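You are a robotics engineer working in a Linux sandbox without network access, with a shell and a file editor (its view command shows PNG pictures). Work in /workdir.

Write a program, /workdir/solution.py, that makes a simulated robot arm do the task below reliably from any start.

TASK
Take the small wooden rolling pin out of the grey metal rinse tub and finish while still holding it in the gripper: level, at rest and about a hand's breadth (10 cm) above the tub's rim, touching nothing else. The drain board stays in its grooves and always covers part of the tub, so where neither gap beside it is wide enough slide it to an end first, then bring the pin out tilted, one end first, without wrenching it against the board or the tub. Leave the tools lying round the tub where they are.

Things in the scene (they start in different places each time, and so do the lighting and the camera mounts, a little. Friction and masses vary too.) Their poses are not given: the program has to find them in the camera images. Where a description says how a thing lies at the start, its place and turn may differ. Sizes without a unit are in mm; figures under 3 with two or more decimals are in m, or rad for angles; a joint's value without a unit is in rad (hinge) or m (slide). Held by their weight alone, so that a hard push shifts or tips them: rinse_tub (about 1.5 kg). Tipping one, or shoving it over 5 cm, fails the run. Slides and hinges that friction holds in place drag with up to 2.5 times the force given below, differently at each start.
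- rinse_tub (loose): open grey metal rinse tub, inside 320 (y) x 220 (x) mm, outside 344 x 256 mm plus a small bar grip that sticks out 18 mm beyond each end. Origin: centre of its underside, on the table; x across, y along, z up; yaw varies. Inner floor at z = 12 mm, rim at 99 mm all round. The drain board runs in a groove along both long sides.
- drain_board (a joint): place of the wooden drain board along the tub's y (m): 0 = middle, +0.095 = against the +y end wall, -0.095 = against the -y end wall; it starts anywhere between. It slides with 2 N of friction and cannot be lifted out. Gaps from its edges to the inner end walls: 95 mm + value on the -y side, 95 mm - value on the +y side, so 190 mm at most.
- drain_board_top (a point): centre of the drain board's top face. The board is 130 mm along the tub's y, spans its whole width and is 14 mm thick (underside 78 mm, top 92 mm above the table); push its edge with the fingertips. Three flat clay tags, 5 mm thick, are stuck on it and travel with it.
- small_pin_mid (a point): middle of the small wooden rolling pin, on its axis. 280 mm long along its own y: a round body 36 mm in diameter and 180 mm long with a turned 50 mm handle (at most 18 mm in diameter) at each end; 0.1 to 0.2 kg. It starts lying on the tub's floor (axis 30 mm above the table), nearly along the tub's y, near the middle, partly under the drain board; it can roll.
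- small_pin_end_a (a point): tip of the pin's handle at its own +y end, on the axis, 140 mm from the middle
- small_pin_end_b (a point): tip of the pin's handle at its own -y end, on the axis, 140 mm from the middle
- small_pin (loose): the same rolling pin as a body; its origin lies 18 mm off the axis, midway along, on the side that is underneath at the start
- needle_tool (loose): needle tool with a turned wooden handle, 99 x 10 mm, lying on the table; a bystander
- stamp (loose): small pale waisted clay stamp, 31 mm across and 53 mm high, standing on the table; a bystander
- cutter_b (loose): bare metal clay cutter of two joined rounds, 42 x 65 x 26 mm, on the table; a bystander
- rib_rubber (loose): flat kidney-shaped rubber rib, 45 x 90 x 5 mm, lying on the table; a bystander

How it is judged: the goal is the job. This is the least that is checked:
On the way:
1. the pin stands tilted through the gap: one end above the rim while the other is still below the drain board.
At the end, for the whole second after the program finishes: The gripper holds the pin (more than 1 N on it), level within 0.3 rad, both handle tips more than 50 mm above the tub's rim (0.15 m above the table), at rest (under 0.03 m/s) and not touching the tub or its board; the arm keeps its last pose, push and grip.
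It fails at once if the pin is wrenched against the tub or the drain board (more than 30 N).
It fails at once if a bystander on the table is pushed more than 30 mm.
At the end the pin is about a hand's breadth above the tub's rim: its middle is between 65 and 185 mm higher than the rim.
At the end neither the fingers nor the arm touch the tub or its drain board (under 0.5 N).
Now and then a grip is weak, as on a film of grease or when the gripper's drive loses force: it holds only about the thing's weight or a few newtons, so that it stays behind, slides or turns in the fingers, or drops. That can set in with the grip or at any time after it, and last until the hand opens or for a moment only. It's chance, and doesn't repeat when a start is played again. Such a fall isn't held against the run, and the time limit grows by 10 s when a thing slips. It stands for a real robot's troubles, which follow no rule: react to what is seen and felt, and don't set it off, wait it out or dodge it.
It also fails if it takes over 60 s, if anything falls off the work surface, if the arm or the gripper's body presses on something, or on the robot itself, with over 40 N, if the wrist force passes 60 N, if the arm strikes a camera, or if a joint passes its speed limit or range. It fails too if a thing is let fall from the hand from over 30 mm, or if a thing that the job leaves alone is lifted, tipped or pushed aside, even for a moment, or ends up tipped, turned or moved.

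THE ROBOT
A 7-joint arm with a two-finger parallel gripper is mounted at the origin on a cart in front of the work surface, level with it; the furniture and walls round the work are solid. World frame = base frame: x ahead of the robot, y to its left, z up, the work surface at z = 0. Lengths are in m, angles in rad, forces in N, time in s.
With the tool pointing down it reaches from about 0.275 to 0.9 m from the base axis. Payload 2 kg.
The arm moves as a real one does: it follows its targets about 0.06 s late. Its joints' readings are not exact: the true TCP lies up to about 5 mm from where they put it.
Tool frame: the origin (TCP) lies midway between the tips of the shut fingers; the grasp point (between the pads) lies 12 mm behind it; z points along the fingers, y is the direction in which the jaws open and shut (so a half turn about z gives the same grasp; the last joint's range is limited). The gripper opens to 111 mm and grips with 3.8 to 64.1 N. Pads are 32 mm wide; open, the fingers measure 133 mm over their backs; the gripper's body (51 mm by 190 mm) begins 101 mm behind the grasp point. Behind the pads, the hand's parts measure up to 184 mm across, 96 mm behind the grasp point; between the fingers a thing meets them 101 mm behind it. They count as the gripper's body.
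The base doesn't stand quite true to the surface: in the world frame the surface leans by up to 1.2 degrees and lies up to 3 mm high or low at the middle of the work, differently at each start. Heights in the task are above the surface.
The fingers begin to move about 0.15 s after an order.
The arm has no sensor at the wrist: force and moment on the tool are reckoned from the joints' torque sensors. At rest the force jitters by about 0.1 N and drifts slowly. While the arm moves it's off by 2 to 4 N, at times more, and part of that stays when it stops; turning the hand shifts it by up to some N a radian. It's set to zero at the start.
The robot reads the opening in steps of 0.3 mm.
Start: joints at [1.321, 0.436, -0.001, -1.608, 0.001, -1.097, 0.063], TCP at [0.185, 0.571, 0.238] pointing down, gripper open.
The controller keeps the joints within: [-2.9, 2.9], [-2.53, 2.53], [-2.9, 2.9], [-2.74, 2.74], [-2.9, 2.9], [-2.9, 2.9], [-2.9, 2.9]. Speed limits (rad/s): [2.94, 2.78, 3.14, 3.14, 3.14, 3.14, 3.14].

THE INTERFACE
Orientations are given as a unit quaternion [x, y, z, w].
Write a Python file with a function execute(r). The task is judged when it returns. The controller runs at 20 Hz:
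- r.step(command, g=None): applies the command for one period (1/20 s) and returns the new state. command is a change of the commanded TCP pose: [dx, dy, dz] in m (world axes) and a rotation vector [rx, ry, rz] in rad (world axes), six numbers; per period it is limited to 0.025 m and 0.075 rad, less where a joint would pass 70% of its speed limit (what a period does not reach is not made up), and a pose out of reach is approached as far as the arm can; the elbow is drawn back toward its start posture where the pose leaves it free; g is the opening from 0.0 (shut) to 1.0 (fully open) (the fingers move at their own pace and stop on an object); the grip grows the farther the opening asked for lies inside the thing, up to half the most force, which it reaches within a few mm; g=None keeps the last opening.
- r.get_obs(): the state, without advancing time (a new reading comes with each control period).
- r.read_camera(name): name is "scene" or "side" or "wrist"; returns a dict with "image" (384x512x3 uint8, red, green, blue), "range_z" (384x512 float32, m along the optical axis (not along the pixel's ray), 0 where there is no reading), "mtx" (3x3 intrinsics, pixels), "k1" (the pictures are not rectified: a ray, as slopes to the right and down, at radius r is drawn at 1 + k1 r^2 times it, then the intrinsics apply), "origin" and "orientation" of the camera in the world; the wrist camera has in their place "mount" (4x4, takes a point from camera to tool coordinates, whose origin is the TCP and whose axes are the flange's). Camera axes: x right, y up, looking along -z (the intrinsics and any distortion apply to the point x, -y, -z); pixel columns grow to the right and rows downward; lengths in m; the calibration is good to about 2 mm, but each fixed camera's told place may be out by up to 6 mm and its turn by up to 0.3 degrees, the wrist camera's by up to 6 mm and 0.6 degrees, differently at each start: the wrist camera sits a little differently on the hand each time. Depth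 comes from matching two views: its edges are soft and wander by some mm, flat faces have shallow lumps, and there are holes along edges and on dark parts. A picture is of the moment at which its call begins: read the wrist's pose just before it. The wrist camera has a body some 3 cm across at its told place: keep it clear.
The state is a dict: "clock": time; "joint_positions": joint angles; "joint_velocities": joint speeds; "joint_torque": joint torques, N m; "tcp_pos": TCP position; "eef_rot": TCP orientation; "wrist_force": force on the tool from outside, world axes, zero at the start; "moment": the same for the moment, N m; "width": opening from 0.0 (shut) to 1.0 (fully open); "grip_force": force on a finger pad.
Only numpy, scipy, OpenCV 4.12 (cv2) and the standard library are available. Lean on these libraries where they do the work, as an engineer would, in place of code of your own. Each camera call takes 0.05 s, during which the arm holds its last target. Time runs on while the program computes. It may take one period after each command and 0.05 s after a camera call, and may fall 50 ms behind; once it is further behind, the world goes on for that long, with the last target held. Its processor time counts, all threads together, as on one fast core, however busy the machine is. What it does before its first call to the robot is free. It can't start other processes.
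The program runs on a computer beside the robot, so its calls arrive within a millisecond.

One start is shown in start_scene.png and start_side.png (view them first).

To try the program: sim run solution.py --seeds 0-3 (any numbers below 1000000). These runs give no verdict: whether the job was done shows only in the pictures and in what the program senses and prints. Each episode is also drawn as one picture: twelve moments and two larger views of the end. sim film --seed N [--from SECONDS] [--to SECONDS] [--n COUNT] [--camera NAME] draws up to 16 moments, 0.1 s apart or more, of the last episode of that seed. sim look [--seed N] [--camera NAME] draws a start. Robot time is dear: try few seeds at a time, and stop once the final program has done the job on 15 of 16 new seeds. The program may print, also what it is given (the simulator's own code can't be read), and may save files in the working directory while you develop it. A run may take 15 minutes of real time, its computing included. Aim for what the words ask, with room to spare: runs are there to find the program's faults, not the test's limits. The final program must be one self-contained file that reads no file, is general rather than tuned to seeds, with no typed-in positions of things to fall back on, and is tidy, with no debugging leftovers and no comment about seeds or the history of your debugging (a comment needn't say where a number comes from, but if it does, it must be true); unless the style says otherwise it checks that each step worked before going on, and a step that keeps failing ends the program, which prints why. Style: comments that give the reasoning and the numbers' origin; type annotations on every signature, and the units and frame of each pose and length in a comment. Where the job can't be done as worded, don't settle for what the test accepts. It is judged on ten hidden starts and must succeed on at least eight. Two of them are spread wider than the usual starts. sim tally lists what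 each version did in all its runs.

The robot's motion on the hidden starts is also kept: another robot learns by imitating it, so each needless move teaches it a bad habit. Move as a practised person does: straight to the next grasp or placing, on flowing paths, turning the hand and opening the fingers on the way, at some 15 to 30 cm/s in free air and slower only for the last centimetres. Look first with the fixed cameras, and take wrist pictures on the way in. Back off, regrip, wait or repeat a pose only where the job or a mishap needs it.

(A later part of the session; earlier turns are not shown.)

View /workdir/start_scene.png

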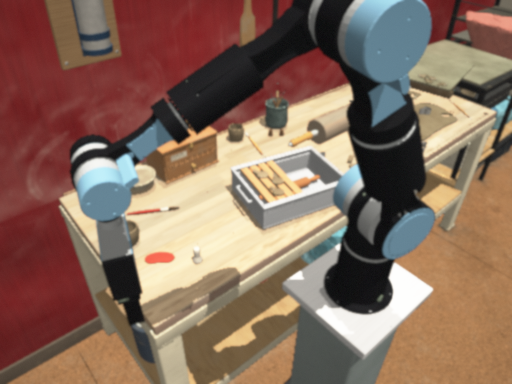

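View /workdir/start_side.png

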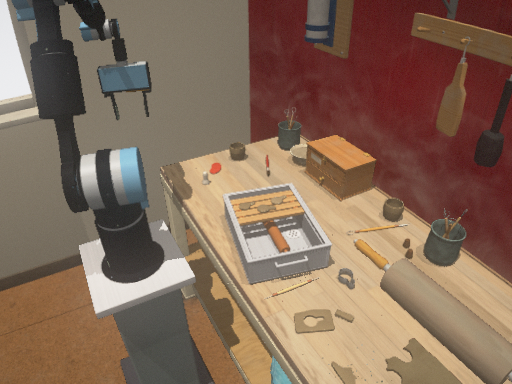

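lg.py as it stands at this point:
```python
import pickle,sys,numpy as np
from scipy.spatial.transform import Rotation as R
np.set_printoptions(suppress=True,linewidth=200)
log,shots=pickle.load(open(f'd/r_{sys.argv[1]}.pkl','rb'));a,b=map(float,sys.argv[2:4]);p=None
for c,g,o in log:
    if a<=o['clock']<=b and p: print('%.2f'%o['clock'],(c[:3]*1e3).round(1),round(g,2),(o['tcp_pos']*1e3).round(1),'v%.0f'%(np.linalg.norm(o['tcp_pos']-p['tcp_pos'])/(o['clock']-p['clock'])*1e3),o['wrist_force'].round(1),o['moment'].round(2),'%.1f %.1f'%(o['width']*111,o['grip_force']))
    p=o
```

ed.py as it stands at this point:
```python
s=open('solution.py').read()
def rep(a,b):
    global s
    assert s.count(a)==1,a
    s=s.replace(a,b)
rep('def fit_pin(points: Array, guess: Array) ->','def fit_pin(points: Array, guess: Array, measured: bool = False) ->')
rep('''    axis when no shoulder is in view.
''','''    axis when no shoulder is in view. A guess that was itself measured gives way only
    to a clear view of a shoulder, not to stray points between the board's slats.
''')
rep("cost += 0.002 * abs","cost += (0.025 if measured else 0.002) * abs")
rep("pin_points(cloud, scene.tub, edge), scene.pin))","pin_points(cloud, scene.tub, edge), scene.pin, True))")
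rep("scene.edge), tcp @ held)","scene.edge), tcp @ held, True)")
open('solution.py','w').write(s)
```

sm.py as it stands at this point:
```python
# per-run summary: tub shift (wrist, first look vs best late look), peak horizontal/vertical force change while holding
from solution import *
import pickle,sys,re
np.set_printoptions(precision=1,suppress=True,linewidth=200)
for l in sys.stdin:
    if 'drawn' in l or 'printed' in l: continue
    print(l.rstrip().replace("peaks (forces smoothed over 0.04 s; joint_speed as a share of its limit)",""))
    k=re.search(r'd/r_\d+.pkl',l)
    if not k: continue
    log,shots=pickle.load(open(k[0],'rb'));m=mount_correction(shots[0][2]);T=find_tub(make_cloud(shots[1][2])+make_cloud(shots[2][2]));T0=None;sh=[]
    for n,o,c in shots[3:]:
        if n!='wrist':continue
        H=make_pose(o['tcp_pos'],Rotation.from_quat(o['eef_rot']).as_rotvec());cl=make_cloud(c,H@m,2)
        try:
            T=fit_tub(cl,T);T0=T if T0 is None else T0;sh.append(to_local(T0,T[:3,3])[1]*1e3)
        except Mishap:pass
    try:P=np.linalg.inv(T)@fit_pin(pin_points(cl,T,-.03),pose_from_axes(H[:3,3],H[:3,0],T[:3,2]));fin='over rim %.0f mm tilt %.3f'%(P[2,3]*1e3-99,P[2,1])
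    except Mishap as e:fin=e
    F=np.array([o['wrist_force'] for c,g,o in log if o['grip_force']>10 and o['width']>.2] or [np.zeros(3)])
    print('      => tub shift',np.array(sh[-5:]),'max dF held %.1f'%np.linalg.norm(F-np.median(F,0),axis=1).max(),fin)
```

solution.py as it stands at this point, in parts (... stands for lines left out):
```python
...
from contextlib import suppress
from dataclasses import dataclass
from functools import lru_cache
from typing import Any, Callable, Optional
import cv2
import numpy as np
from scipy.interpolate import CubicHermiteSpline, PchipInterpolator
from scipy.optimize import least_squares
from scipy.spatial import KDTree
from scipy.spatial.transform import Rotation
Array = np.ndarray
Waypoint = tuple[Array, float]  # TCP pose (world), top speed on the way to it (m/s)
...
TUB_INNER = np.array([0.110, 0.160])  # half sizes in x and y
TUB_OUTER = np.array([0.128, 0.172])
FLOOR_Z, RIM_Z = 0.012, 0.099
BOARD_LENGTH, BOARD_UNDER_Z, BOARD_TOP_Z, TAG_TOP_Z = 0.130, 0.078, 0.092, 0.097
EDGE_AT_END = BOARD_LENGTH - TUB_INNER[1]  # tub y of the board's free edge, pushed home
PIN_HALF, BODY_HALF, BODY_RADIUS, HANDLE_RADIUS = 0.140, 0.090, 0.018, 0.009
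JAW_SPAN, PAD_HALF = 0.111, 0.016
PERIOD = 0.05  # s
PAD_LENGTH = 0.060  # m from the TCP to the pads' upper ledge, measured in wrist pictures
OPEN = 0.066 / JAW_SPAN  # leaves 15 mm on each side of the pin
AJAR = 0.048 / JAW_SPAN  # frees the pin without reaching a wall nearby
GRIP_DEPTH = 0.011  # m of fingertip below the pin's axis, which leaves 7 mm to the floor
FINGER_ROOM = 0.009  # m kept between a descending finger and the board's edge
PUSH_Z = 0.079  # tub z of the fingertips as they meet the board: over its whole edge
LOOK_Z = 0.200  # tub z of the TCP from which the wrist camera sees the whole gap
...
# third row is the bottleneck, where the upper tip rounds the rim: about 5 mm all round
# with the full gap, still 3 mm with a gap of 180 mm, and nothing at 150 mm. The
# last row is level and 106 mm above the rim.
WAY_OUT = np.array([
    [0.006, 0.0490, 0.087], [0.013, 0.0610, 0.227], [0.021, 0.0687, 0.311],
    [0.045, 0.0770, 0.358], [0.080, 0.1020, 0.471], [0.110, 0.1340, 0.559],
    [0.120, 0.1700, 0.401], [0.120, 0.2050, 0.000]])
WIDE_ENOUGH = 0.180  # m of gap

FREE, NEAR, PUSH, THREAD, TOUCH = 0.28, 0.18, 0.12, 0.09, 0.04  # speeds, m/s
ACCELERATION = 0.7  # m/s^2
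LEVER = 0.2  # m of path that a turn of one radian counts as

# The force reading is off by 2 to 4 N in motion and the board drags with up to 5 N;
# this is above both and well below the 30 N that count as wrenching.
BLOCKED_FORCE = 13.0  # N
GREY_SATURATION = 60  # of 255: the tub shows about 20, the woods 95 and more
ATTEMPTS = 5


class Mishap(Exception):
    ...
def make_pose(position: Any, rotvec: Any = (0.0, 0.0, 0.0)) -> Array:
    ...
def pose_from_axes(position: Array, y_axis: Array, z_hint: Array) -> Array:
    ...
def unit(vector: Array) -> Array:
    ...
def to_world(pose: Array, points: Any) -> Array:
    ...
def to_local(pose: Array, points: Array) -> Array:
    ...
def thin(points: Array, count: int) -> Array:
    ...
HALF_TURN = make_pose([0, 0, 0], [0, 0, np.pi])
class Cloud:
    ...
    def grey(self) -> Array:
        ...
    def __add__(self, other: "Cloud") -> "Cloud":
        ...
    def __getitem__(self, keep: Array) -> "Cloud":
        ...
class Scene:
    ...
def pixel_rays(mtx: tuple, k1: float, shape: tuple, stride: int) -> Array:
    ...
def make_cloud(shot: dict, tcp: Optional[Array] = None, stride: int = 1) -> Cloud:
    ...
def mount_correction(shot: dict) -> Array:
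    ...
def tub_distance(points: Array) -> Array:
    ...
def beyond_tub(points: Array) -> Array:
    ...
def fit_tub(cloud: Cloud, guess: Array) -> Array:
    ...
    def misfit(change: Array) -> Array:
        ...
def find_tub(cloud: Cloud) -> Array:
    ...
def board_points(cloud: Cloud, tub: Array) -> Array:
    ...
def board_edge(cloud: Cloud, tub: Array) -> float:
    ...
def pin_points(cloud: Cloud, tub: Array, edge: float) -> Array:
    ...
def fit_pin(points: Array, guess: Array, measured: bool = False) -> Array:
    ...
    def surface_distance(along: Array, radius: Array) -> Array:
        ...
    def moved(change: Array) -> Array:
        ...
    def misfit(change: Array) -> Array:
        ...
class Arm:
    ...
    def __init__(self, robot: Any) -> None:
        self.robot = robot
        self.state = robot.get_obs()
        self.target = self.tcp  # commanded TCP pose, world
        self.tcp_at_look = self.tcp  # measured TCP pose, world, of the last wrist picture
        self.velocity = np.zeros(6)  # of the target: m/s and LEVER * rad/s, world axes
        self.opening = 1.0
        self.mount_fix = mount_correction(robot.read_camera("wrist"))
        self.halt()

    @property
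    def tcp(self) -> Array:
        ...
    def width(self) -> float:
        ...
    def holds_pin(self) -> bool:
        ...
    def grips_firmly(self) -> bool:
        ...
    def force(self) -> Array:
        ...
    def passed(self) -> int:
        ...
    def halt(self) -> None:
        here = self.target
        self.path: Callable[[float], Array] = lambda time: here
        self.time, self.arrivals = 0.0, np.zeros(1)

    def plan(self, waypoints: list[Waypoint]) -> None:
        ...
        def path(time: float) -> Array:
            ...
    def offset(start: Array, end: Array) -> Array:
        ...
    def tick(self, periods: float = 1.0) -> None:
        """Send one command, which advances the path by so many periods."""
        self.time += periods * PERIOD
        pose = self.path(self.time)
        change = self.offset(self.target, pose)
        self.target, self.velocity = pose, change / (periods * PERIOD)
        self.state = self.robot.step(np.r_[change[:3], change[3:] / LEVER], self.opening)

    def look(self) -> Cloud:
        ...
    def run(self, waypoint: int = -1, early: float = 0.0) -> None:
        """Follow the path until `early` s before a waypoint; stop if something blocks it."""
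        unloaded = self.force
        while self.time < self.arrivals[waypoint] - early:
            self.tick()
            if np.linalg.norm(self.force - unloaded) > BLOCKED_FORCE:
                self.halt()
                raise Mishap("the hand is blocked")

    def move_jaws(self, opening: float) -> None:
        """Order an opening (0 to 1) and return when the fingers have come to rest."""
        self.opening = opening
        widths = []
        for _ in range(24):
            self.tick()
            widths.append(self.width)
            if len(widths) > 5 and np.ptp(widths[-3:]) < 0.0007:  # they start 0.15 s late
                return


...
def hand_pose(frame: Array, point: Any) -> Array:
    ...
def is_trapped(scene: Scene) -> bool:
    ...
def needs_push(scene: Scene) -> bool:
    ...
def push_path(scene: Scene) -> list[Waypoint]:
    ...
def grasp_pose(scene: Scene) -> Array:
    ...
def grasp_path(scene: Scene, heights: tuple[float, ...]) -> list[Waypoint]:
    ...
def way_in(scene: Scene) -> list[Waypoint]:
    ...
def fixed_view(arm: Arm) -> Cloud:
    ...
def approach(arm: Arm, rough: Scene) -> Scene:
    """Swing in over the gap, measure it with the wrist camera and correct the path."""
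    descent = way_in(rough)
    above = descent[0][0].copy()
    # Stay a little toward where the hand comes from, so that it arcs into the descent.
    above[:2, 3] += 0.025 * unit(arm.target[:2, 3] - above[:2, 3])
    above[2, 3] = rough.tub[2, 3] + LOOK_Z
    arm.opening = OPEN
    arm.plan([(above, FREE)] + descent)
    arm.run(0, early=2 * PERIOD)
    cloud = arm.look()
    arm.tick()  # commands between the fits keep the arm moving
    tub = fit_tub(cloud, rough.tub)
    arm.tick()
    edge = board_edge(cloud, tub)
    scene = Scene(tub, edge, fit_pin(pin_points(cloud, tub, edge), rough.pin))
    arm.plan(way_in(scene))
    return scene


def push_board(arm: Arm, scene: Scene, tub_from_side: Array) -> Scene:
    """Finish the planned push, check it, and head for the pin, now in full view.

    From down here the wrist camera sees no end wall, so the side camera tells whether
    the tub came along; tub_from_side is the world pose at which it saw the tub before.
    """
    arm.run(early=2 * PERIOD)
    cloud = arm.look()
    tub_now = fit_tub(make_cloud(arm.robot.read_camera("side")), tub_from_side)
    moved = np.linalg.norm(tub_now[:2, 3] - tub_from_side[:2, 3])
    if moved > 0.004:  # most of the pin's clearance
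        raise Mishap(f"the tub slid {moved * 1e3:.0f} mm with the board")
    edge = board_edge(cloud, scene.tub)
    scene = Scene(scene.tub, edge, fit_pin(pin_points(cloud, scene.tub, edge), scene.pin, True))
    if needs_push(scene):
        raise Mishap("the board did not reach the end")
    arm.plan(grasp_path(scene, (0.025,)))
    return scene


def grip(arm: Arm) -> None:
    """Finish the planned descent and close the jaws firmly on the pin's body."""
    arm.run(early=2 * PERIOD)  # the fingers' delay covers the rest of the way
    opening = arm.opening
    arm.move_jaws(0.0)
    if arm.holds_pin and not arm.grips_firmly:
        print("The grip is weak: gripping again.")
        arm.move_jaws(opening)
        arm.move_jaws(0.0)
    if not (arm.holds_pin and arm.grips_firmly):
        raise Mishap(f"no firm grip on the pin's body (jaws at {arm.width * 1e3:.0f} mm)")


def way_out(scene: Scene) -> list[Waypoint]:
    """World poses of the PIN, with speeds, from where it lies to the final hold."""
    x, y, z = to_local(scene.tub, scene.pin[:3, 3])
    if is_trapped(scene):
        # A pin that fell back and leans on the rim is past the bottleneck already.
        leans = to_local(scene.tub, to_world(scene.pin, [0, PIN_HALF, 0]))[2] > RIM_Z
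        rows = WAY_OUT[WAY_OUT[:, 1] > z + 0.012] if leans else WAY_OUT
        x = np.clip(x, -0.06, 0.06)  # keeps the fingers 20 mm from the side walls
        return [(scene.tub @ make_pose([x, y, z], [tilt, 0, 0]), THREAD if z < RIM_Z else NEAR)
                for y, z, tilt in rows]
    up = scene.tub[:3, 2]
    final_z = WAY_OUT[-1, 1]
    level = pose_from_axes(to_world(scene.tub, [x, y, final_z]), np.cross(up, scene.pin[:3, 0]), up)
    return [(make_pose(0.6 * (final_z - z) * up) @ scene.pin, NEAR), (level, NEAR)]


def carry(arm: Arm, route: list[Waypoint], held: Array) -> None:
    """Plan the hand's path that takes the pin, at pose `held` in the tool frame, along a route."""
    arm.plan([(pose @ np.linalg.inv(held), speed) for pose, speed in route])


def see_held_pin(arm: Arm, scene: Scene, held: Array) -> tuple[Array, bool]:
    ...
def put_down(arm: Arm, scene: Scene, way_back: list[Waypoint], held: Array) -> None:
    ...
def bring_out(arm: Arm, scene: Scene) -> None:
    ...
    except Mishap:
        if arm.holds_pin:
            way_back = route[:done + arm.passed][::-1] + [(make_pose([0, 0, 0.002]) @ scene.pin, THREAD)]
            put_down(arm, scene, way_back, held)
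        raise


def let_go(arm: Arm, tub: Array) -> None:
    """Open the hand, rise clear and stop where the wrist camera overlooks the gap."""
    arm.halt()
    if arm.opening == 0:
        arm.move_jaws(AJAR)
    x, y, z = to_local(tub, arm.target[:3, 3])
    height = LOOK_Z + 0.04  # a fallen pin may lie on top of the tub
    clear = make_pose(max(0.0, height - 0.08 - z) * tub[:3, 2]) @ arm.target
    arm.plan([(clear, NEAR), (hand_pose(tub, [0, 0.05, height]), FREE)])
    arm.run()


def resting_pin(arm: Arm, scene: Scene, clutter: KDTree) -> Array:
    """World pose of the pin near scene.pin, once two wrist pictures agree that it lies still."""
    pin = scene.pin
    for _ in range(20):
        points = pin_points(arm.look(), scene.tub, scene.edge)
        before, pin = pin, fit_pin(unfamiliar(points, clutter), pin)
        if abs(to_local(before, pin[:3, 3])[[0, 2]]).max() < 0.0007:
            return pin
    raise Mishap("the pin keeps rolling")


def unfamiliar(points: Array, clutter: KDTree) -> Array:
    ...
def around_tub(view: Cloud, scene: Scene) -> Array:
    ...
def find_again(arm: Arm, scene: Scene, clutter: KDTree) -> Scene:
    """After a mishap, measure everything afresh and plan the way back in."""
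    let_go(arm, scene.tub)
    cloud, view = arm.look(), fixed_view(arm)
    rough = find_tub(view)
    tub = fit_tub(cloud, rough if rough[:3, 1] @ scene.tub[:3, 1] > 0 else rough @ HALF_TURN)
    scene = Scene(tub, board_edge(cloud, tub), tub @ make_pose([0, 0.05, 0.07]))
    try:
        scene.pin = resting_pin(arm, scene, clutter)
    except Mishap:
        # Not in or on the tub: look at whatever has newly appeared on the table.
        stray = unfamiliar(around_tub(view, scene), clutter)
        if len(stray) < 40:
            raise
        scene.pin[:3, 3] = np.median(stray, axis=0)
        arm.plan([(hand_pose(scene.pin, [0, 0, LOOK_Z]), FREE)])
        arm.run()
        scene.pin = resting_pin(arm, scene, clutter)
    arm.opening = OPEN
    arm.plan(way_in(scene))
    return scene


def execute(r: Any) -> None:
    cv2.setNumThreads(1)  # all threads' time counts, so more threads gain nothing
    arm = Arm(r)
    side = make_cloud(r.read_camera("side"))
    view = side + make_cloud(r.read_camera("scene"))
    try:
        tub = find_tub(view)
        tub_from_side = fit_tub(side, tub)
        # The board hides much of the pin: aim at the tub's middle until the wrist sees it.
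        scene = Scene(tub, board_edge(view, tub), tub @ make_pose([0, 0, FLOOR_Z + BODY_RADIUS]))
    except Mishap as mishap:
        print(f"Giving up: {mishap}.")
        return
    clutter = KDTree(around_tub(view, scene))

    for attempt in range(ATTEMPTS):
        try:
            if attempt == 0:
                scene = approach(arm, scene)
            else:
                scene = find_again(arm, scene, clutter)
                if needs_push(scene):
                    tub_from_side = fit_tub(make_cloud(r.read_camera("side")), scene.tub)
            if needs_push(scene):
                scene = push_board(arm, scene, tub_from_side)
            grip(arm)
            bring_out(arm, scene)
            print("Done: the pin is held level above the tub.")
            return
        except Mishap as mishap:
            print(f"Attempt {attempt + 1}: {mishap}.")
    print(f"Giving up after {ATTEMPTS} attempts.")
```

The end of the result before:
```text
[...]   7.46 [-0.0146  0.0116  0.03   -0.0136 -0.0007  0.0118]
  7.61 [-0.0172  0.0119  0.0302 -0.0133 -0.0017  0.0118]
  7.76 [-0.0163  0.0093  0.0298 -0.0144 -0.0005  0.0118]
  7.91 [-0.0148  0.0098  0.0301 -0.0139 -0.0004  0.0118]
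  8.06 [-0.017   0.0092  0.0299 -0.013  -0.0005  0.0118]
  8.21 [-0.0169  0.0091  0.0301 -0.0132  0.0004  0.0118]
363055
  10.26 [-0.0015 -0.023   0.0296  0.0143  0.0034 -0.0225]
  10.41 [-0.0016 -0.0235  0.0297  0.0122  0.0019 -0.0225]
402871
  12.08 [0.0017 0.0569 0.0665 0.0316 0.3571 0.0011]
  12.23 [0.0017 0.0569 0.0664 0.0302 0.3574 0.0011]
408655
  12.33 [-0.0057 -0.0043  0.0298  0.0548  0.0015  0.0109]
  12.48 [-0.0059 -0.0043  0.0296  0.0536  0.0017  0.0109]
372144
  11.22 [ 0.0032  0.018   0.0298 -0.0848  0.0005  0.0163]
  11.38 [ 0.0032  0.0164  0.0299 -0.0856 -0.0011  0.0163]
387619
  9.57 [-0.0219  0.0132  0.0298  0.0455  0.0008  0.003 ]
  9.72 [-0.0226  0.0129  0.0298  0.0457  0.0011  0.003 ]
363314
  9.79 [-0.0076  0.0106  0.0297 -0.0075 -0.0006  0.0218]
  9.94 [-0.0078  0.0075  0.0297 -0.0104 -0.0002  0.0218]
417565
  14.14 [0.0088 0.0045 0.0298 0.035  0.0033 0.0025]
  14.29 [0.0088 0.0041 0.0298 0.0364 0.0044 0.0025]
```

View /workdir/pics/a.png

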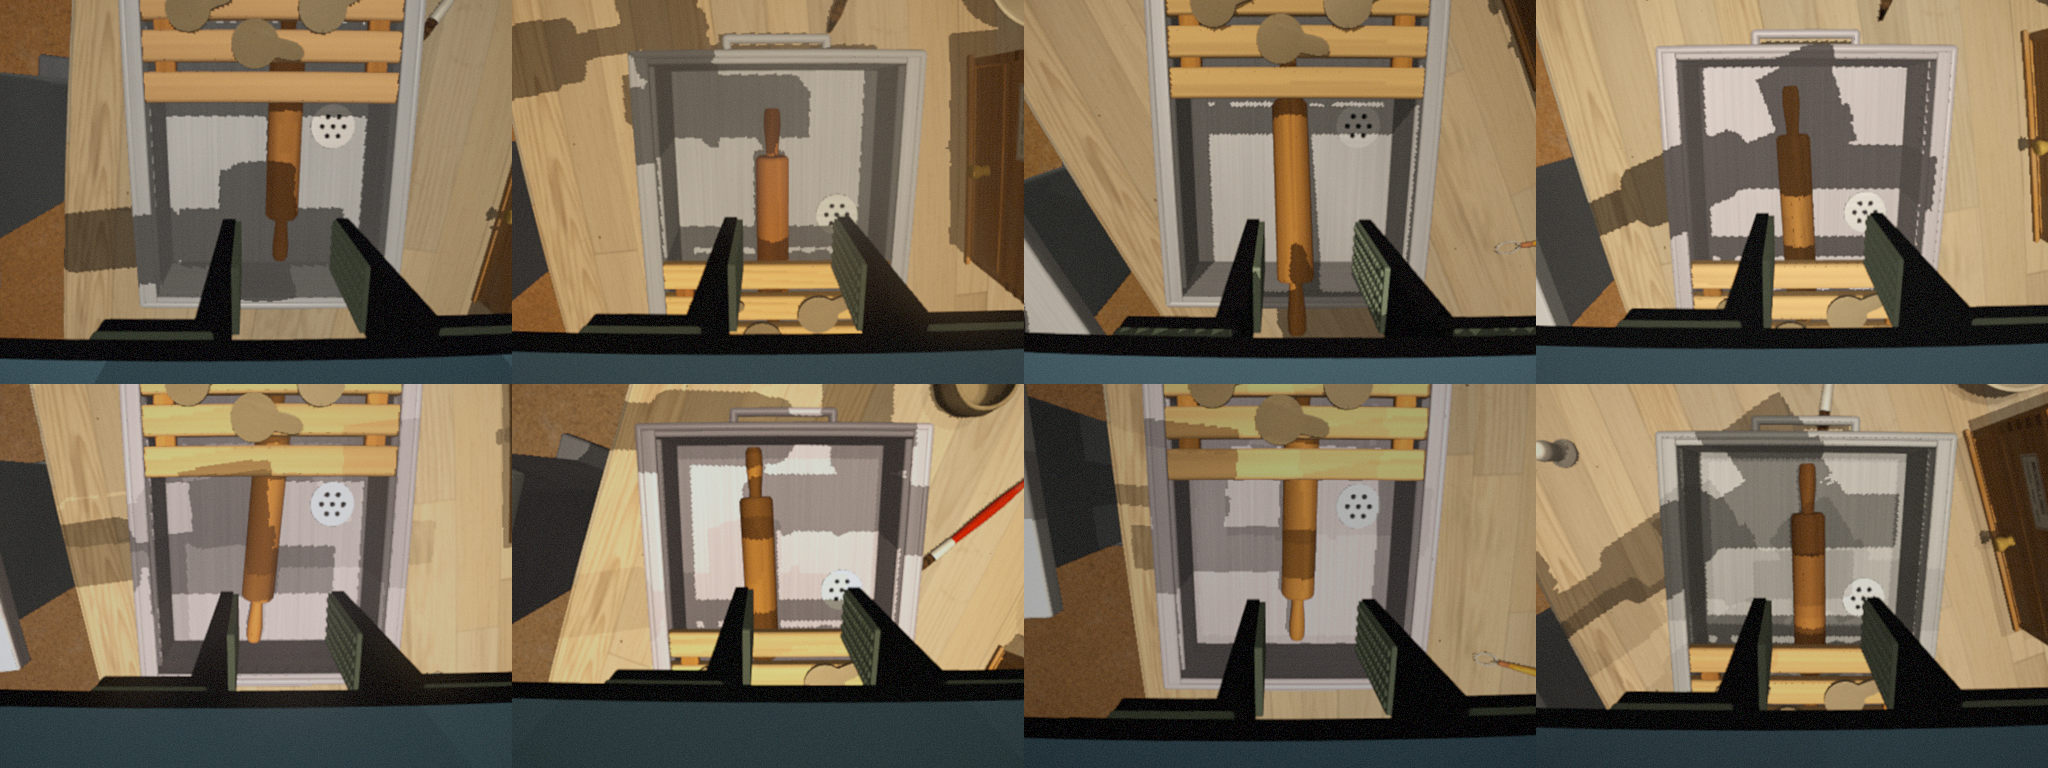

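```bash
cd /workdir; python3 lg.py 408655 14.9 15.7;python3 lg.py 363055 7.8 8.2; cat > t8.py <<'E'
import pickle,glob,numpy as np
for f in sorted(glob.glob('d/r_*.pkl')):
    log,shots=pickle.load(open(f,'rb'));t=shots[3][1]['clock']
    F=np.array([o['wrist_force'] for c,g,o in log]);T=np.array([o['clock'] for c,g,o in log]);G=np.array([o['grip_force'] for c,g,o in log])
    b=F[T<=t][-5:].mean(0);d=np.linalg.norm(F-b,axis=1)
    print(f,'approach abs %.1f'%np.linalg.norm(F[T<=t],axis=1).max(),'open %.1f'%d[(G<10)&(T>t)&(T<5.2)].max(),'held %.1f'%d[(G>10)&(T>T[-1]-2.8)].max())
E
python3 t8.py
```

```text
14.93 [0.3 1.6 2.7] 0.0 [491.1  34.3  29.9] v80 [-0.3 -0.3 -3.2] [-0.16  0.07  0.  ] 35.1 32.0
14.98 [0.4 2.3 3.8] 0.0 [491.7  35.9  33.2] v75 [-0.4 -1.4 -2.7] [-0.26  0.07 -0.  ] 35.1 32.0
15.08 [0.3 1.9 3.1] 0.0 [492.9  37.5  38.8] v59 [-0.2 -2.2 -3.5] [-0.45  0.07  0.  ] 35.1 32.0
15.13 [0.2 1.1 1.7] 0.0 [492.9  39.   40.4] v45 [-0.7 -0.6 -2.8] [-0.27  0.11  0.01] 35.1 32.0
15.18 [0.2 1.  1.6] 0.0 [492.6  40.9  42. ] v50 [-0.2 -0.2 -2.7] [-0.25  0.13 -0.02] 35.1 32.1
15.23 [0.2 1.1 1.5] 0.0 [492.7  41.8  43.6] v38 [-0.5 -0.7 -1.8] [-0.26  0.1   0.  ] 35.4 16.0
15.28 [0.2 1.1 1.6] 0.0 [493.1  42.2  45.3] v34 [-0.1 -0.6 -3. ] [-0.37  0.11  0.  ] 35.1 32.1
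15.33 [0.2 1.3 1.7] 0.0 [493.4  42.6  46.8] v33 [-0.1 -1.2 -3.2] [-0.46  0.11 -0.02] 35.1 32.0
15.38 [0.3 1.5 1.7] 0.0 [493.6  43.4  48.4] v35 [-0.  -1.2 -3.1] [-0.48  0.12 -0.03] 35.1 32.1
15.43 [0.3 1.5 1.7] 0.0 [493.8  44.5  50. ] v40 [ 0.2 -2.1 -3.6] [-0.59  0.13 -0.06] 35.1 32.0
15.48 [0.5 2.7 2.6] 0.0 [494.1  46.3  51.8] v50 [ 0.  -1.  -3.5] [-0.58  0.12 -0.03] 35.1 32.0
15.58 [0.7 3.8 2.7] 0.0 [495.   48.3  54.9] v38 [-0.4 -1.7 -3.4] [-0.74  0.15  0.  ] 35.1 32.1
15.63 [0.5 2.9 1.9] 0.0 [495.3  50.8  56.5] v59 [ 0.7 -1.  -2.3] [-0.57  0.09 -0.05] 35.1 32.0
15.68 [0.6 3.4 2. ] 0.0 [495.5  54.4  58.4] v82 [ 0.4 -0.7 -3.4] [-0.58  0.15 -0.05] 35.1 32.0
7.84 [-0.1 -0.9 -2.8] 0.0 [534.5  31.4  34.1] v50 [ 0.4  1.7 -1.8] [-0.07  0.03 -0.01] 35.1 31.8
7.89 [-0.1 -0.8 -3. ] 0.0 [535.1  30.8  31.5] v55 [ 1.5  0.5 -1.2] [-0.02 -0.06 -0.09] 35.1 31.8
7.94 [-0.1 -0.7 -3.2] 0.0 [535.4  30.2  28.5] v61 [ 2.   0.7 -0.3] [ 0.08 -0.1  -0.12] 35.1 31.8
7.99 [-0.1 -0.6 -3.3] 0.0 [535.4  29.5  25.3] v64 [-2.2  3.5 47.1] [ 1.5   0.22 -0.11] 35.1 33.9
8.04 [0. 0. 0.] 0.43 [536.4  29.2  23.8] v38 [-3.   1.4 52.7] [ 0.65  0.92 -0.16] 35.1 33.0
8.09 [0. 0. 0.] 0.43 [536.6  29.1  23.5] v7 [-2.9 -0.9 48.7] [-0.19  0.8  -0.29] 35.1 32.8
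8.14 [0. 0. 0.] 0.43 [536.6  29.1  23.6] v2 [-2.9  4.2 36. ] [ 1.    0.87 -0.19] 35.1 32.5
8.19 [0. 0. 0.] 0.43 [536.4  28.9  22.9] v15 [2.1 1.7 1.7] [ 0.1  -0.15 -0.05] 41.1 0.0
d/r_363055.pkl approach abs 2.6 open 7.3 held 4.7
d/r_363314.pkl approach abs 2.4 open 2.3 held 4.9
d/r_372144.pkl approach abs 2.7 open 5.6 held 4.5
d/r_385720.pkl approach abs 2.6 open 5.9 held 4.9
d/r_387619.pkl approach abs 2.6 open 1.9 held 5.1
d/r_394543.pkl approach abs 3.9 open 12.7 held 5.3
d/r_395203.pkl approach abs 2.2 open 7.4 held 4.7
d/r_402871.pkl approach abs 1.9 open 8.8 held 4.1
d/r_403071.pkl approach abs 3.3 open 6.7 held 4.0
d/r_408655.pkl approach abs 2.8 open 4.8 held 4.4
d/r_417565.pkl approach abs 2.4 open 6.6 held 4.0
```

```bash
cd /workdir; cat > ed.py <<'E'
s=open('solution.py').read()
def rep(a,b):
    global s
    assert s.count(a)==1,a
    s=s.replace(a,b)
def between(a,b,t):
    global s
    i=s.index(a);j=s.index(b,i);s=s[:i]+t+s[j:]
between('# The force reading is off','GREY_SAT','''# Forces (N) that mean "blocked". The reading is off by up to 4 N in motion and the pin
# weighs up to 2 N; the board drags with up to 5 N, and the fingers rub down its edge
# with as much again. Both limits are far below the 30 N that count as wrenching.
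FREE_FORCE, PUSH_FORCE = 10.0, 16.0
''')
rep('''        self.opening = 1.0
''','''        self.opening = 1.0
        self.force_zero = np.zeros(3)  # N, world axes: the reading in free air
        self.force_limit = FREE_FORCE
        self.blocked = False
''')
between('    def tick(','    def look(','''    def command(self, pose: Array) -> Array:
        """Order a TCP pose (world) for one period; returns its offset from the last one."""
        change = self.offset(self.target, pose)
        self.target = pose
        self.state = self.robot.step(np.r_[change[:3], change[3:] / LEVER], self.opening)
        return change

    def tick(self, periods: float = 1.0) -> None:
        """Send one command that advances the path by so many periods; yield if blocked."""
        last_free = self.tcp
        self.time += periods * PERIOD
        self.velocity = self.command(self.path(self.time)) / (periods * PERIOD)
        was_blocked = self.blocked
        self.blocked = np.linalg.norm(self.force - self.force_zero) > self.force_limit
        if self.blocked and not was_blocked:
            # The target runs ahead of the arm, so only stopping it would keep pressing.
            self.command(last_free)
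            self.halt()
            raise Mishap("the hand or the pin ran into something")

''')
rep('''        self.time, self.arrivals = 0.0, np.zeros(1)
''','''        self.time, self.arrivals = 0.0, np.zeros(1)  # s along the path: now, and at each waypoint
        self.velocity = np.zeros(6)  # of the target: m/s and LEVER * rad/s, world axes
''')
rep('''        self.velocity = np.zeros(6)  # of the target: m/s and LEVER * rad/s, world axes
        self.opening''','''        self.opening''')
between('''        """Follow the path until''','    def move_jaws','''        """Follow the path until `early` s before a waypoint."""
        while self.time < self.arrivals[waypoint] - early:
            self.tick()

''')
rep('''    cloud = arm.look()
    arm.tick()  # commands''','''    cloud = arm.look()
    arm.force_zero = arm.force  # the long swing has shifted the reading
    arm.tick()  # commands''')
rep('''    arm.run(early=2 * PERIOD)
    cloud = arm.look()
''','''    arm.force_limit = PUSH_FORCE
    arm.run(early=2 * PERIOD)
    cloud = arm.look()
''')
rep('''    arm.run(early=2 * PERIOD)  # the fingers' delay''','''    arm.run(0)  # from here on the fingers are clear of the board
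    arm.force_limit = FREE_FORCE
    arm.run(early=2 * PERIOD)  # the fingers' delay''')
between('def carry(','def let_go','''class Load:
    """The pin in the hand: carries it along a route and keeps track of how it is held."""

    def __init__(self, arm: Arm, scene: Scene) -> None:
        self.arm, self.scene = arm, scene
        self.held = np.linalg.inv(arm.target) @ scene.pin  # pose of the pin in the tool frame
        self.ahead: list[Waypoint] = []  # world poses of the pin still to be passed
        self.behind: list[Waypoint] = []  # and those passed already

    @property
    def depth(self) -> float:
        """How far (m) the fingertips reach past the pin's axis."""
        return -to_local(self.held, np.zeros(3))[2]

    def follow(self, route: list[Waypoint]) -> None:
        """Plan the hand's path that takes the pin through these world poses."""
        self.ahead = route
        self.arm.plan([(pose @ np.linalg.inv(self.held), speed) for pose, speed in route])

    def interrupt(self) -> list[Waypoint]:
        """Note how far the pin has come; returns the rest of the route, at least its goal."""
        passed = min(self.arm.passed, len(self.ahead) - 1)
        self.behind += self.ahead[:passed]
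        return self.ahead[passed:]

    def has_shifted(self) -> bool:
        """Look at the pin; if it has moved in the fingers, take on its new pose."""
        cloud = self.arm.look()
        tcp = self.arm.tcp_at_look
        points = pin_points(cloud, self.scene.tub, self.scene.edge)
        seen = np.linalg.inv(tcp) @ fit_pin(points, tcp @ self.held, measured=True)
        # The pads keep the axis in the tool's xz plane.
        seen = pose_from_axes(seen[:3, 3] * [1, 0, 1], seen[:3, 1] * [1, 0, 1], self.held[:3, 2])
        change = np.linalg.inv(self.held) @ seen
        # Less than this (m along, m across, rad) fits within the clearance and may be noise.
        shifted = abs(change[1, 3]) > 0.004 or abs(change[2, 3]) > 0.002 or abs(change[2, 1]) > 0.02
        if shifted:
            self.held = seen
        return shifted


def bring_out(arm: Arm, load: Load) -> None:
    """Thread the pin out and level it, watching by touch and, twice a second, by eye."""
    load.follow(way_out(load.scene))
    blind_ticks = weak_ticks = 0
    shifted = False
    while True:
        arm.tick()
        blind_ticks += 1
        faltered = weak_ticks > 0 and arm.grips_firmly
        weak_ticks = 0 if arm.grips_firmly else weak_ticks + 1
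        if not arm.holds_pin:
            raise Mishap("the pin slipped out of the fingers")
        if weak_ticks > 3:
            raise Mishap("the grip lost its force")
        arrived = arm.time > arm.arrivals[-1] + PERIOD
        if blind_ticks < 7 and not (arrived or faltered):
            continue
        blind_ticks = 0
        shifted_before, shifted = shifted, load.has_shifted()
        if shifted:
            # The hand makes up for one small shift; more than that calls for a new grip.
            if shifted_before or load.depth < 0.004 or abs(load.held[2, 1]) > 0.15:
                raise Mishap("the pin slid in the fingers")
            load.follow(load.interrupt())
        elif arrived and arm.holds_pin and arm.grips_firmly:
            return


def put_down(arm: Arm, load: Load) -> None:
    """Take a badly held pin to a support, so that the hand can open without dropping it."""
    scene = load.scene
    load.interrupt()
    arm.halt()
    if not arm.holds_pin:
        return
    load.has_shifted()
    pin = np.linalg.inv(scene.tub) @ arm.tcp @ load.held  # tub frame
    rest, route = scene.pin, [(pose, THREAD) for pose, _ in reversed(load.behind)
                              if to_local(scene.tub, pose[:3, 3])[2] < pin[2, 3] + 0.004]
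    if is_trapped(scene) and pin[2, 3] - PIN_HALF * abs(pin[2, 1]) > RIM_Z:
        # It is out already: lay it over the gap, body on the board and a handle on the rim.
        rest = scene.tub @ make_pose([pin[0, 3], scene.edge + BODY_HALF - 0.015, BOARD_TOP_Z + BODY_RADIUS])
        route = [(rest @ make_pose([0, 0, 0.025]), NEAR)]
    elif leans_out(pin):
        # Its upper end is over the rim: lean it there, the other end on the floor.
        rest, route = scene.tub @ make_pose([pin[0, 3], *LEANING[:2]], [LEANING[2], 0, 0]), []
    # The arm is so stiff that touching down would wrench the pin before the force could
    # be felt: stop 6 mm short, and watch all the way in case the pin sinks further.
    load.follow(route + [(make_pose([0, 0, 0.006]) @ rest, THREAD)])
    while arm.holds_pin and load.depth > -0.01 and arm.time < arm.arrivals[-1]:
        if load.has_shifted():
            load.follow(load.interrupt())


def take_out(arm: Arm, scene: Scene) -> None:
    """Grip the pin and bring it out; if that goes wrong, leave it safe to let go of."""
    grip(arm)
    load = Load(arm, scene)
    try:
        bring_out(arm, load)
    except Mishap:
        with suppress(Mishap):  # blocked or gone: either way the hand no longer bears it
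            put_down(arm, load)
        raise


''')
rep('''    rest, route = scene.pin, [(pose, THREAD) for pose, _ in reversed(load.behind)
                              if to_local(scene.tub, pose[:3, 3])[2] < pin[2, 3] + 0.004]
''','''    # By default it goes back down the way it came.
    rest = scene.pin
    route = [(pose, THREAD) for pose, _ in reversed(load.behind)
             if to_local(scene.tub, pose[:3, 3])[2] < pin[2, 3]]
''')
rep('''            grip(arm)
            bring_out(arm, scene)
''','''            take_out(arm, scene)
''')
rep('''        leans = to_local(scene.tub, to_world(scene.pin, [0, PIN_HALF, 0]))[2] > RIM_Z
''','''        leans = leans_out(np.linalg.inv(scene.tub) @ scene.pin)
''')
rep('''def way_out(''','''def leans_out(pin: Array) -> bool:
    """Whether the leading tip of a pin (pose in the tub frame) is out over the end wall."""
    _, y, z = to_world(pin, [0, PIN_HALF, 0])
    return y > TUB_INNER[1] and z > RIM_Z


def way_out(''')
rep('''WIDE_ENOUGH =''','''LEANING = (0.057, 0.067, 0.357)  # a like row, measured on a pin resting on floor and rim
WIDE_ENOUGH =''')
rep("scene.pin, True))","scene.pin, measured=True))")
between('''    """World pose of the pin near scene.pin''','''    raise Mishap("the pin keeps''','''    """World pose of the pin near scene.pin, once three wrist pictures agree that it lies still."""
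    seen = [scene.pin]
    for _ in range(20):
        points = pin_points(arm.look(), scene.tub, scene.edge)
        pin = fit_pin(unfamiliar(points, clutter), seen[-1])
        # Rocking by 3 mm across its axis does no harm: the jaws will centre it.
        if len(seen) > 2 and all(abs(to_local(pin, old[:3, 3])[[0, 2]]).max() < 0.003 for old in seen[-2:]):
            return pin
        seen.append(pin)
''')
rep('''    arm.halt()
    if arm.opening == 0:''','''    arm.halt()
    arm.force_limit = PUSH_FORCE  # the fingers may still bear on the board
    if arm.opening == 0:''')
rep('''    arm.opening = OPEN
    arm.plan(way_in(scene))
    return scene


def execute''','''    # At rest in free air: start afresh from the readings, in case a command was cut short.
    arm.target, arm.force_zero, arm.opening = arm.tcp, arm.force, OPEN
    arm.plan(way_in(scene))
    return scene


def execute''')
open('solution.py','w').write(s)
E
python3 ed.py
python3 - <<'E'
s=open('/workdir/wrap.txt').read();s=s[:s.index('_sh=see')]+'''_sh=Load.has_shifted
def _hs(s):
    m=_sh(s)
    if m: print('   t=%.2f held moved'%_p.o['clock'],s.held[:3,3],s.held[:3,1],'w %.1f gf %.1f'%(s.arm.width*1e3,_p.o['grip_force']))
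    return m
Load.has_shifted=_hs
_rp=resting_pin
def resting_pin(a,s,c):
    p=_rp(a,s,c);print('   t=%.2f resting'%_p.o['clock'],_show(np.linalg.inv(s.tub)@p)[:5]);return p
'''
open('/workdir/wrap.txt','w').write(s)
E
cat solution.py wrap.txt fault.txt > devf.py; sim run devf.py --seeds 0,1,2,5 | python3 sm.py;  cat solution.py wrap.txt > dev.py; sim run dev.py --seeds 11-18 | python3 sm.py
```

```text
seed 0: ran (13.84 s, 0.09 s of it while the program computed)
  : {'wrist_N': 14.42, 'joint_speed': 0.43}
      t=0.00 tub [ 0.4743  0.1051 -0.0004 -3.0075 -0.0186 -0.0044] edge -0.0332 pin [-0.   -0.    0.03 -0.    0.  ]
      t=2.64 tub [ 0.4725  0.1095  0.0017 -2.9906 -0.003  -0.011 ] edge -0.0280 pin [-0.008  -0.0025  0.0299 -0.0092 -0.0035]
      FAULT drop 0.025 4.2917
    Attempt 1: the grip lost its force.
      t=7.04 tub [ 0.4709  0.1092  0.0015 -2.9891 -0.006  -0.0111] edge -0.0285 pin [-0.    0.05  0.07  0.    0.  ]
       t=7.59 resting [-0.0076  0.0078  0.0299 -0.0071 -0.0002]
    Done: the pin is held level above the tub.
      END t=12.54 [ 0.4996 -0.009   0.1964] w 0.0351 gf 32.1 d/r_394543.pkl
      => tub shift [ 0.1 -0.5 -0.   0.2 -0.3] max dF held 3.3 over rim 109 mm tilt -0.002
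seed 1: ran (14.83 s, 0.18 s of it while the program computed)
  : {'wrist_N': 6.34, 'joint_speed': 0.44}
      t=0.00 tub [ 0.5482  0.016  -0.0053 -0.0979 -0.0033  0.0113] edge 0.0300 pin [ 0.    0.    0.03 -0.    0.  ]
      t=2.87 tub [ 0.5389  0.0234 -0.0036 -0.0881 -0.0095  0.0221] edge 0.0261 pin [-0.0057  0.0031  0.0296  0.0099  0.003 ]
      t=4.27 tub [ 0.5389  0.0234 -0.0036 -0.0881 -0.0095  0.0221] edge -0.0267 pin [-0.0061  0.0031  0.0291  0.0074  0.0018]
      FAULT drop 0.052 6.2167
       t=6.82 held moved [-0.0161  0.     -0.0014] [0.999  0.     0.0454] w 35.1 gf 31.8
    Attempt 1: the grip lost its force.
      t=9.12 tub [ 0.5387  0.0226 -0.0035 -0.0883 -0.0094  0.0223] edge -0.0282 pin [ 0.    0.05  0.07 -0.    0.  ]
       t=9.73 resting [-0.0052  0.045   0.0654  0.0007  0.3457]
    Done: the pin is held level above the tub.
      END t=13.53 [0.5489 0.1442 0.1901] w 0.0351 gf 32.0 d/r_363055.pkl
      => tub shift [-1.  -1.9 -2.3 -0.3 -0.5] max dF held 3.5 over rim 106 mm tilt -0.000
seed 2: ran (15.31 s, 0.11 s of it while the program computed)
  : {'wrist_N': 7.64, 'joint_speed': 0.42}
      t=0.00 tub [ 0.5134  0.0199  0.0002  2.673  -0.002   0.0052] edge 0.0488 pin [ 0.    0.    0.03 -0.    0.  ]
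      t=3.11 tub [ 0.5073  0.0162 -0.003   2.6822 -0.0094 -0.0016] edge 0.0439 pin [-0.0106  0.0054  0.0299 -0.0298  0.0004]
      t=4.71 tub [ 0.5073  0.0162 -0.003   2.6822 -0.0094 -0.0016] edge -0.0300 pin [-0.01    0.0056  0.0298 -0.0322  0.0014]
      FAULT drop 0.085 7.3583
       t=7.76 held moved [ 0.0145 -0.      0.0283] [-0.9996 -0.      0.0269] w 38.9 gf 0.0
       t=7.91 held moved [ 0.0373 -0.      0.0375] [-0.9994 -0.      0.0344] w 38.9 gf 0.0
    Attempt 1: the pin slid in the fingers.
      t=9.71 tub [ 0.5073  0.0162 -0.0031  2.6807 -0.0097 -0.0015] edge -0.0314 pin [0.   0.05 0.07 0.   0.  ]
       t=10.26 resting [-0.0101  0.0579  0.0667 -0.0103  0.3581]
    Done: the pin is held level above the tub.
      END t=14.01 [ 0.4625 -0.0983  0.1912] w 0.0351 gf 32.0 d/r_402871.pkl
      => tub shift [-0.1 -0.1  0.3  0.1  0. ] max dF held 2.8 over rim 109 mm tilt 0.001
seed 5: ran (14.8 s, 0.15 s of it while the program computed)
  : {'wrist_N': 3.14, 'joint_speed': 0.54}
      t=0.00 tub [ 0.4854  0.1459  0.0037  0.361   0.0123 -0.0051] edge -0.0207 pin [ 0.   -0.    0.03  0.    0.  ]
      t=2.53 tub [ 0.4803  0.1465 -0.0013  0.3778  0.0115 -0.0026] edge -0.0211 pin [-0.025  -0.      0.0298  0.2833  0.0023]
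      FAULT weak 0.05 5.3833
       t=6.08 held moved [-0.045   0.      0.0285] [0.9404 0.     0.3401] w 35.8 gf 0.0
    Attempt 1: the grip lost its force.
      t=7.93 tub [ 0.4799  0.1478 -0.0013  0.3761  0.0129 -0.0031] edge -0.0222 pin [ 0.    0.05  0.07 -0.    0.  ]
       t=8.55 resting [-0.0242  0.0145  0.0299 -0.0082  0.0014]
    Done: the pin is held level above the tub.
      END t=13.50 [0.4137 0.2483 0.1948] w 0.0351 gf 32.0 d/r_387619.pkl
      => tub shift [0.6 0.6 0.4 2.3 2.6] max dF held 3.7 over rim 108 mm tilt -0.002
4 run
seed 11: ran (9.21 s, 0.11 s of it while the program computed)
  : {'wrist_N': 4.86, 'joint_speed': 0.6}
      t=0.00 tub [ 0.4424  0.079  -0.0027  0.1745 -0.0122 -0.0038] edge -0.0089 pin [ 0.   -0.    0.03  0.    0.  ]
      t=2.61 tub [ 0.4442  0.0758 -0.0083  0.1832 -0.0138 -0.0117] edge -0.0041 pin [ 0.016  -0.0133  0.0298  0.071   0.0032]
      t=3.81 tub [ 0.4442  0.0758 -0.0083  0.1832 -0.0138 -0.0117] edge -0.0284 pin [ 0.015  -0.0134  0.0294  0.0646  0.0036]
       t=5.41 held moved [-0.0128  0.     -0.0073] [ 0.9972 -0.     -0.0744] w 35.1 gf 32.1
    Done: the pin is held level above the tub.
      END t=7.91 [0.4322 0.2112 0.1879] w 0.0351 gf 32.1 d/r_414941.pkl
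      => tub shift [-0.6 -0.2 -0.   1.1 -4.9] max dF held 3.0 over rim 106 mm tilt 0.003
seed 12: ran (9.32 s, 0.12 s of it while the program computed)
  : {'wrist_N': 6.42, 'joint_speed': 0.62}
      t=0.00 tub [ 0.4502  0.1388 -0.0012  0.101  -0.0035 -0.011 ] edge 0.0377 pin [0.   0.   0.03 0.   0.  ]
      t=2.27 tub [ 0.4444  0.1463 -0.0015  0.1142 -0.0164 -0.0047] edge 0.0334 pin [-0.0099 -0.0007  0.0297  0.063   0.0039]
      t=3.77 tub [ 0.4444  0.1463 -0.0015  0.1142 -0.0164 -0.0047] edge -0.0274 pin [-0.0114 -0.0006  0.029   0.0587 -0.0003]
    Done: the pin is held level above the tub.
      END t=8.03 [0.4195 0.2664 0.1914] w 0.0351 gf 32.0 d/r_390974.pkl
      => tub shift [-2.5 -2.7 -0.9 -0.9 -0.3] max dF held 3.8 over rim 107 mm tilt -0.001
seed 13: ran (9.64 s, 0.09 s of it while the program computed)
  : {'wrist_N': 6.03, 'joint_speed': 0.44}
      t=0.00 tub [0.439  0.0793 0.0032 0.3117 0.01   0.0092] edge -0.0151 pin [ 0.    0.    0.03 -0.    0.  ]
      t=2.64 tub [ 0.4374  0.0853 -0.002   0.3248  0.01    0.008 ] edge -0.0168 pin [ 0.0567 -0.0006  0.0296  0.2196  0.0033]
      t=3.79 tub [ 0.4374  0.0853 -0.002   0.3248  0.01    0.008 ] edge -0.0255 pin [ 0.0559 -0.0011  0.0294  0.2174  0.0031]
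    Done: the pin is held level above the tub.
      END t=8.34 [0.4507 0.2256 0.1934] w 0.0351 gf 32.0 d/r_379438.pkl
      => tub shift [-1.9 -1.5 -1.1  1.4  1.5] max dF held 4.5 over rim 108 mm tilt 0.001
seed 14: ran (10.06 s, 0.11 s of it while the program computed)
  : {'wrist_N': 6.89, 'joint_speed': 0.45}
      t=0.00 tub [ 0.4725  0.0603 -0.003  -2.5821  0.0026  0.0087] edge 0.0334 pin [-0.    0.    0.03 -0.    0.  ]
      t=3.06 tub [ 0.4661  0.0559 -0.0033 -2.568   0.0104 -0.0052] edge 0.0350 pin [-0.0053 -0.0062  0.0299 -0.0036  0.001 ]
      t=4.56 tub [ 0.4661  0.0559 -0.0033 -2.568   0.0104 -0.0052] edge -0.0303 pin [-0.006  -0.006   0.0305 -0.0009 -0.0021]
    Done: the pin is held level above the tub.
      END t=8.76 [ 0.5365 -0.0367  0.1918] w 0.0351 gf 32.0 d/r_397835.pkl
      => tub shift [-0.1  0.1 -0.1 -0.6 -0.7] max dF held 4.6 over rim 107 mm tilt -0.005
seed 15: ran (10.33 s, 0.08 s of it while the program computed)
  : {'wrist_N': 7.67, 'joint_speed': 0.32}
      t=0.00 tub [ 0.5096 -0.0276 -0.0053  2.5268 -0.0153 -0.0032] edge 0.0536 pin [-0.    0.    0.03 -0.    0.  ]
      t=3.23 tub [ 0.5033 -0.0264 -0.0057  2.5402 -0.0001 -0.0133] edge 0.0496 pin [ 0.0137 -0.0064  0.0297 -0.006   0.0029]
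      t=4.83 tub [ 0.5033 -0.0264 -0.0057  2.5402 -0.0001 -0.0133] edge -0.0294 pin [ 0.013  -0.0066  0.0307 -0.001  -0.0024]
    Done: the pin is held level above the tub.
      END t=9.03 [ 0.4261 -0.1187  0.1886] w 0.0351 gf 32.0 d/r_416803.pkl
      => tub shift [-1.3 -0.4  0.2 -0.3 -0.3] max dF held 3.7 over rim 107 mm tilt -0.005
seed 16: ran (10.2 s, 0.1 s of it while the program computed)
  : {'wrist_N': 5.18, 'joint_speed': 0.4}
      t=0.00 tub [ 0.5117  0.0532 -0.0002  3.1059  0.0138  0.0014] edge 0.0460 pin [ 0.   -0.    0.03 -0.    0.  ]
      t=3.05 tub [ 0.5044  0.0548 -0.0006  3.1173  0.014  -0.0043] edge 0.0401 pin [ 0.0174 -0.0087  0.0295 -0.0652  0.0035]
      t=4.65 tub [ 0.5044  0.0548 -0.0006  3.1173  0.014  -0.0043] edge -0.0312 pin [ 0.0178 -0.0082  0.03   -0.0606 -0.0024]
    Done: the pin is held level above the tub.
      END t=8.90 [ 0.4849 -0.0631  0.1958] w 0.0351 gf 32.0 d/r_395377.pkl
      => tub shift [-0.5  0.   0.3 -0.2 -0.3] max dF held 3.8 over rim 107 mm tilt -0.004
seed 17: ran (9.78 s, 0.08 s of it while the program computed)
  : {'wrist_N': 7.42, 'joint_speed': 0.51}
      t=0.00 tub [ 0.5216 -0.0285  0.0016  0.0128  0.0139 -0.0052] edge 0.0178 pin [-0.    0.    0.03 -0.    0.  ]
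      t=2.98 tub [ 0.5124 -0.021  -0.0012  0.0178  0.0124 -0.0051] edge 0.0079 pin [-0.0072 -0.006   0.0297  0.0258  0.0022]
      t=4.23 tub [ 0.5124 -0.021  -0.0012  0.0178  0.0124 -0.0051] edge -0.0269 pin [-0.0075 -0.0055  0.0294  0.0308  0.0014]
    Done: the pin is held level above the tub.
      END t=8.48 [0.5024 0.0993 0.1948] w 0.0351 gf 32.0 d/r_390957.pkl
      => tub shift [-1.8 -2.  -0.3 -0.   0.4] max dF held 4.0 over rim 107 mm tilt -0.002
seed 18: ran (8.94 s, 0.09 s of it while the program computed)
  : {'wrist_N': 2.92, 'joint_speed': 0.34}
      t=0.00 tub [ 0.5544  0.0522  0.0046  2.8146 -0.0073  0.0186] edge -0.0177 pin [-0.   -0.    0.03 -0.    0.  ]
      t=2.94 tub [ 0.5478  0.0487  0.0007  2.8288 -0.0027  0.0116] edge -0.0264 pin [-0.0055 -0.0027  0.0298 -0.0042 -0.0013]
    Done: the pin is held level above the tub.
      END t=7.64 [ 0.5136 -0.0653  0.1946] w 0.0351 gf 32.0 d/r_403988.pkl
      => tub shift [ 0.1  0.4  0.3 -0.2 -0.4] max dF held 4.2 over rim 107 mm tilt -0.002
8 run
```

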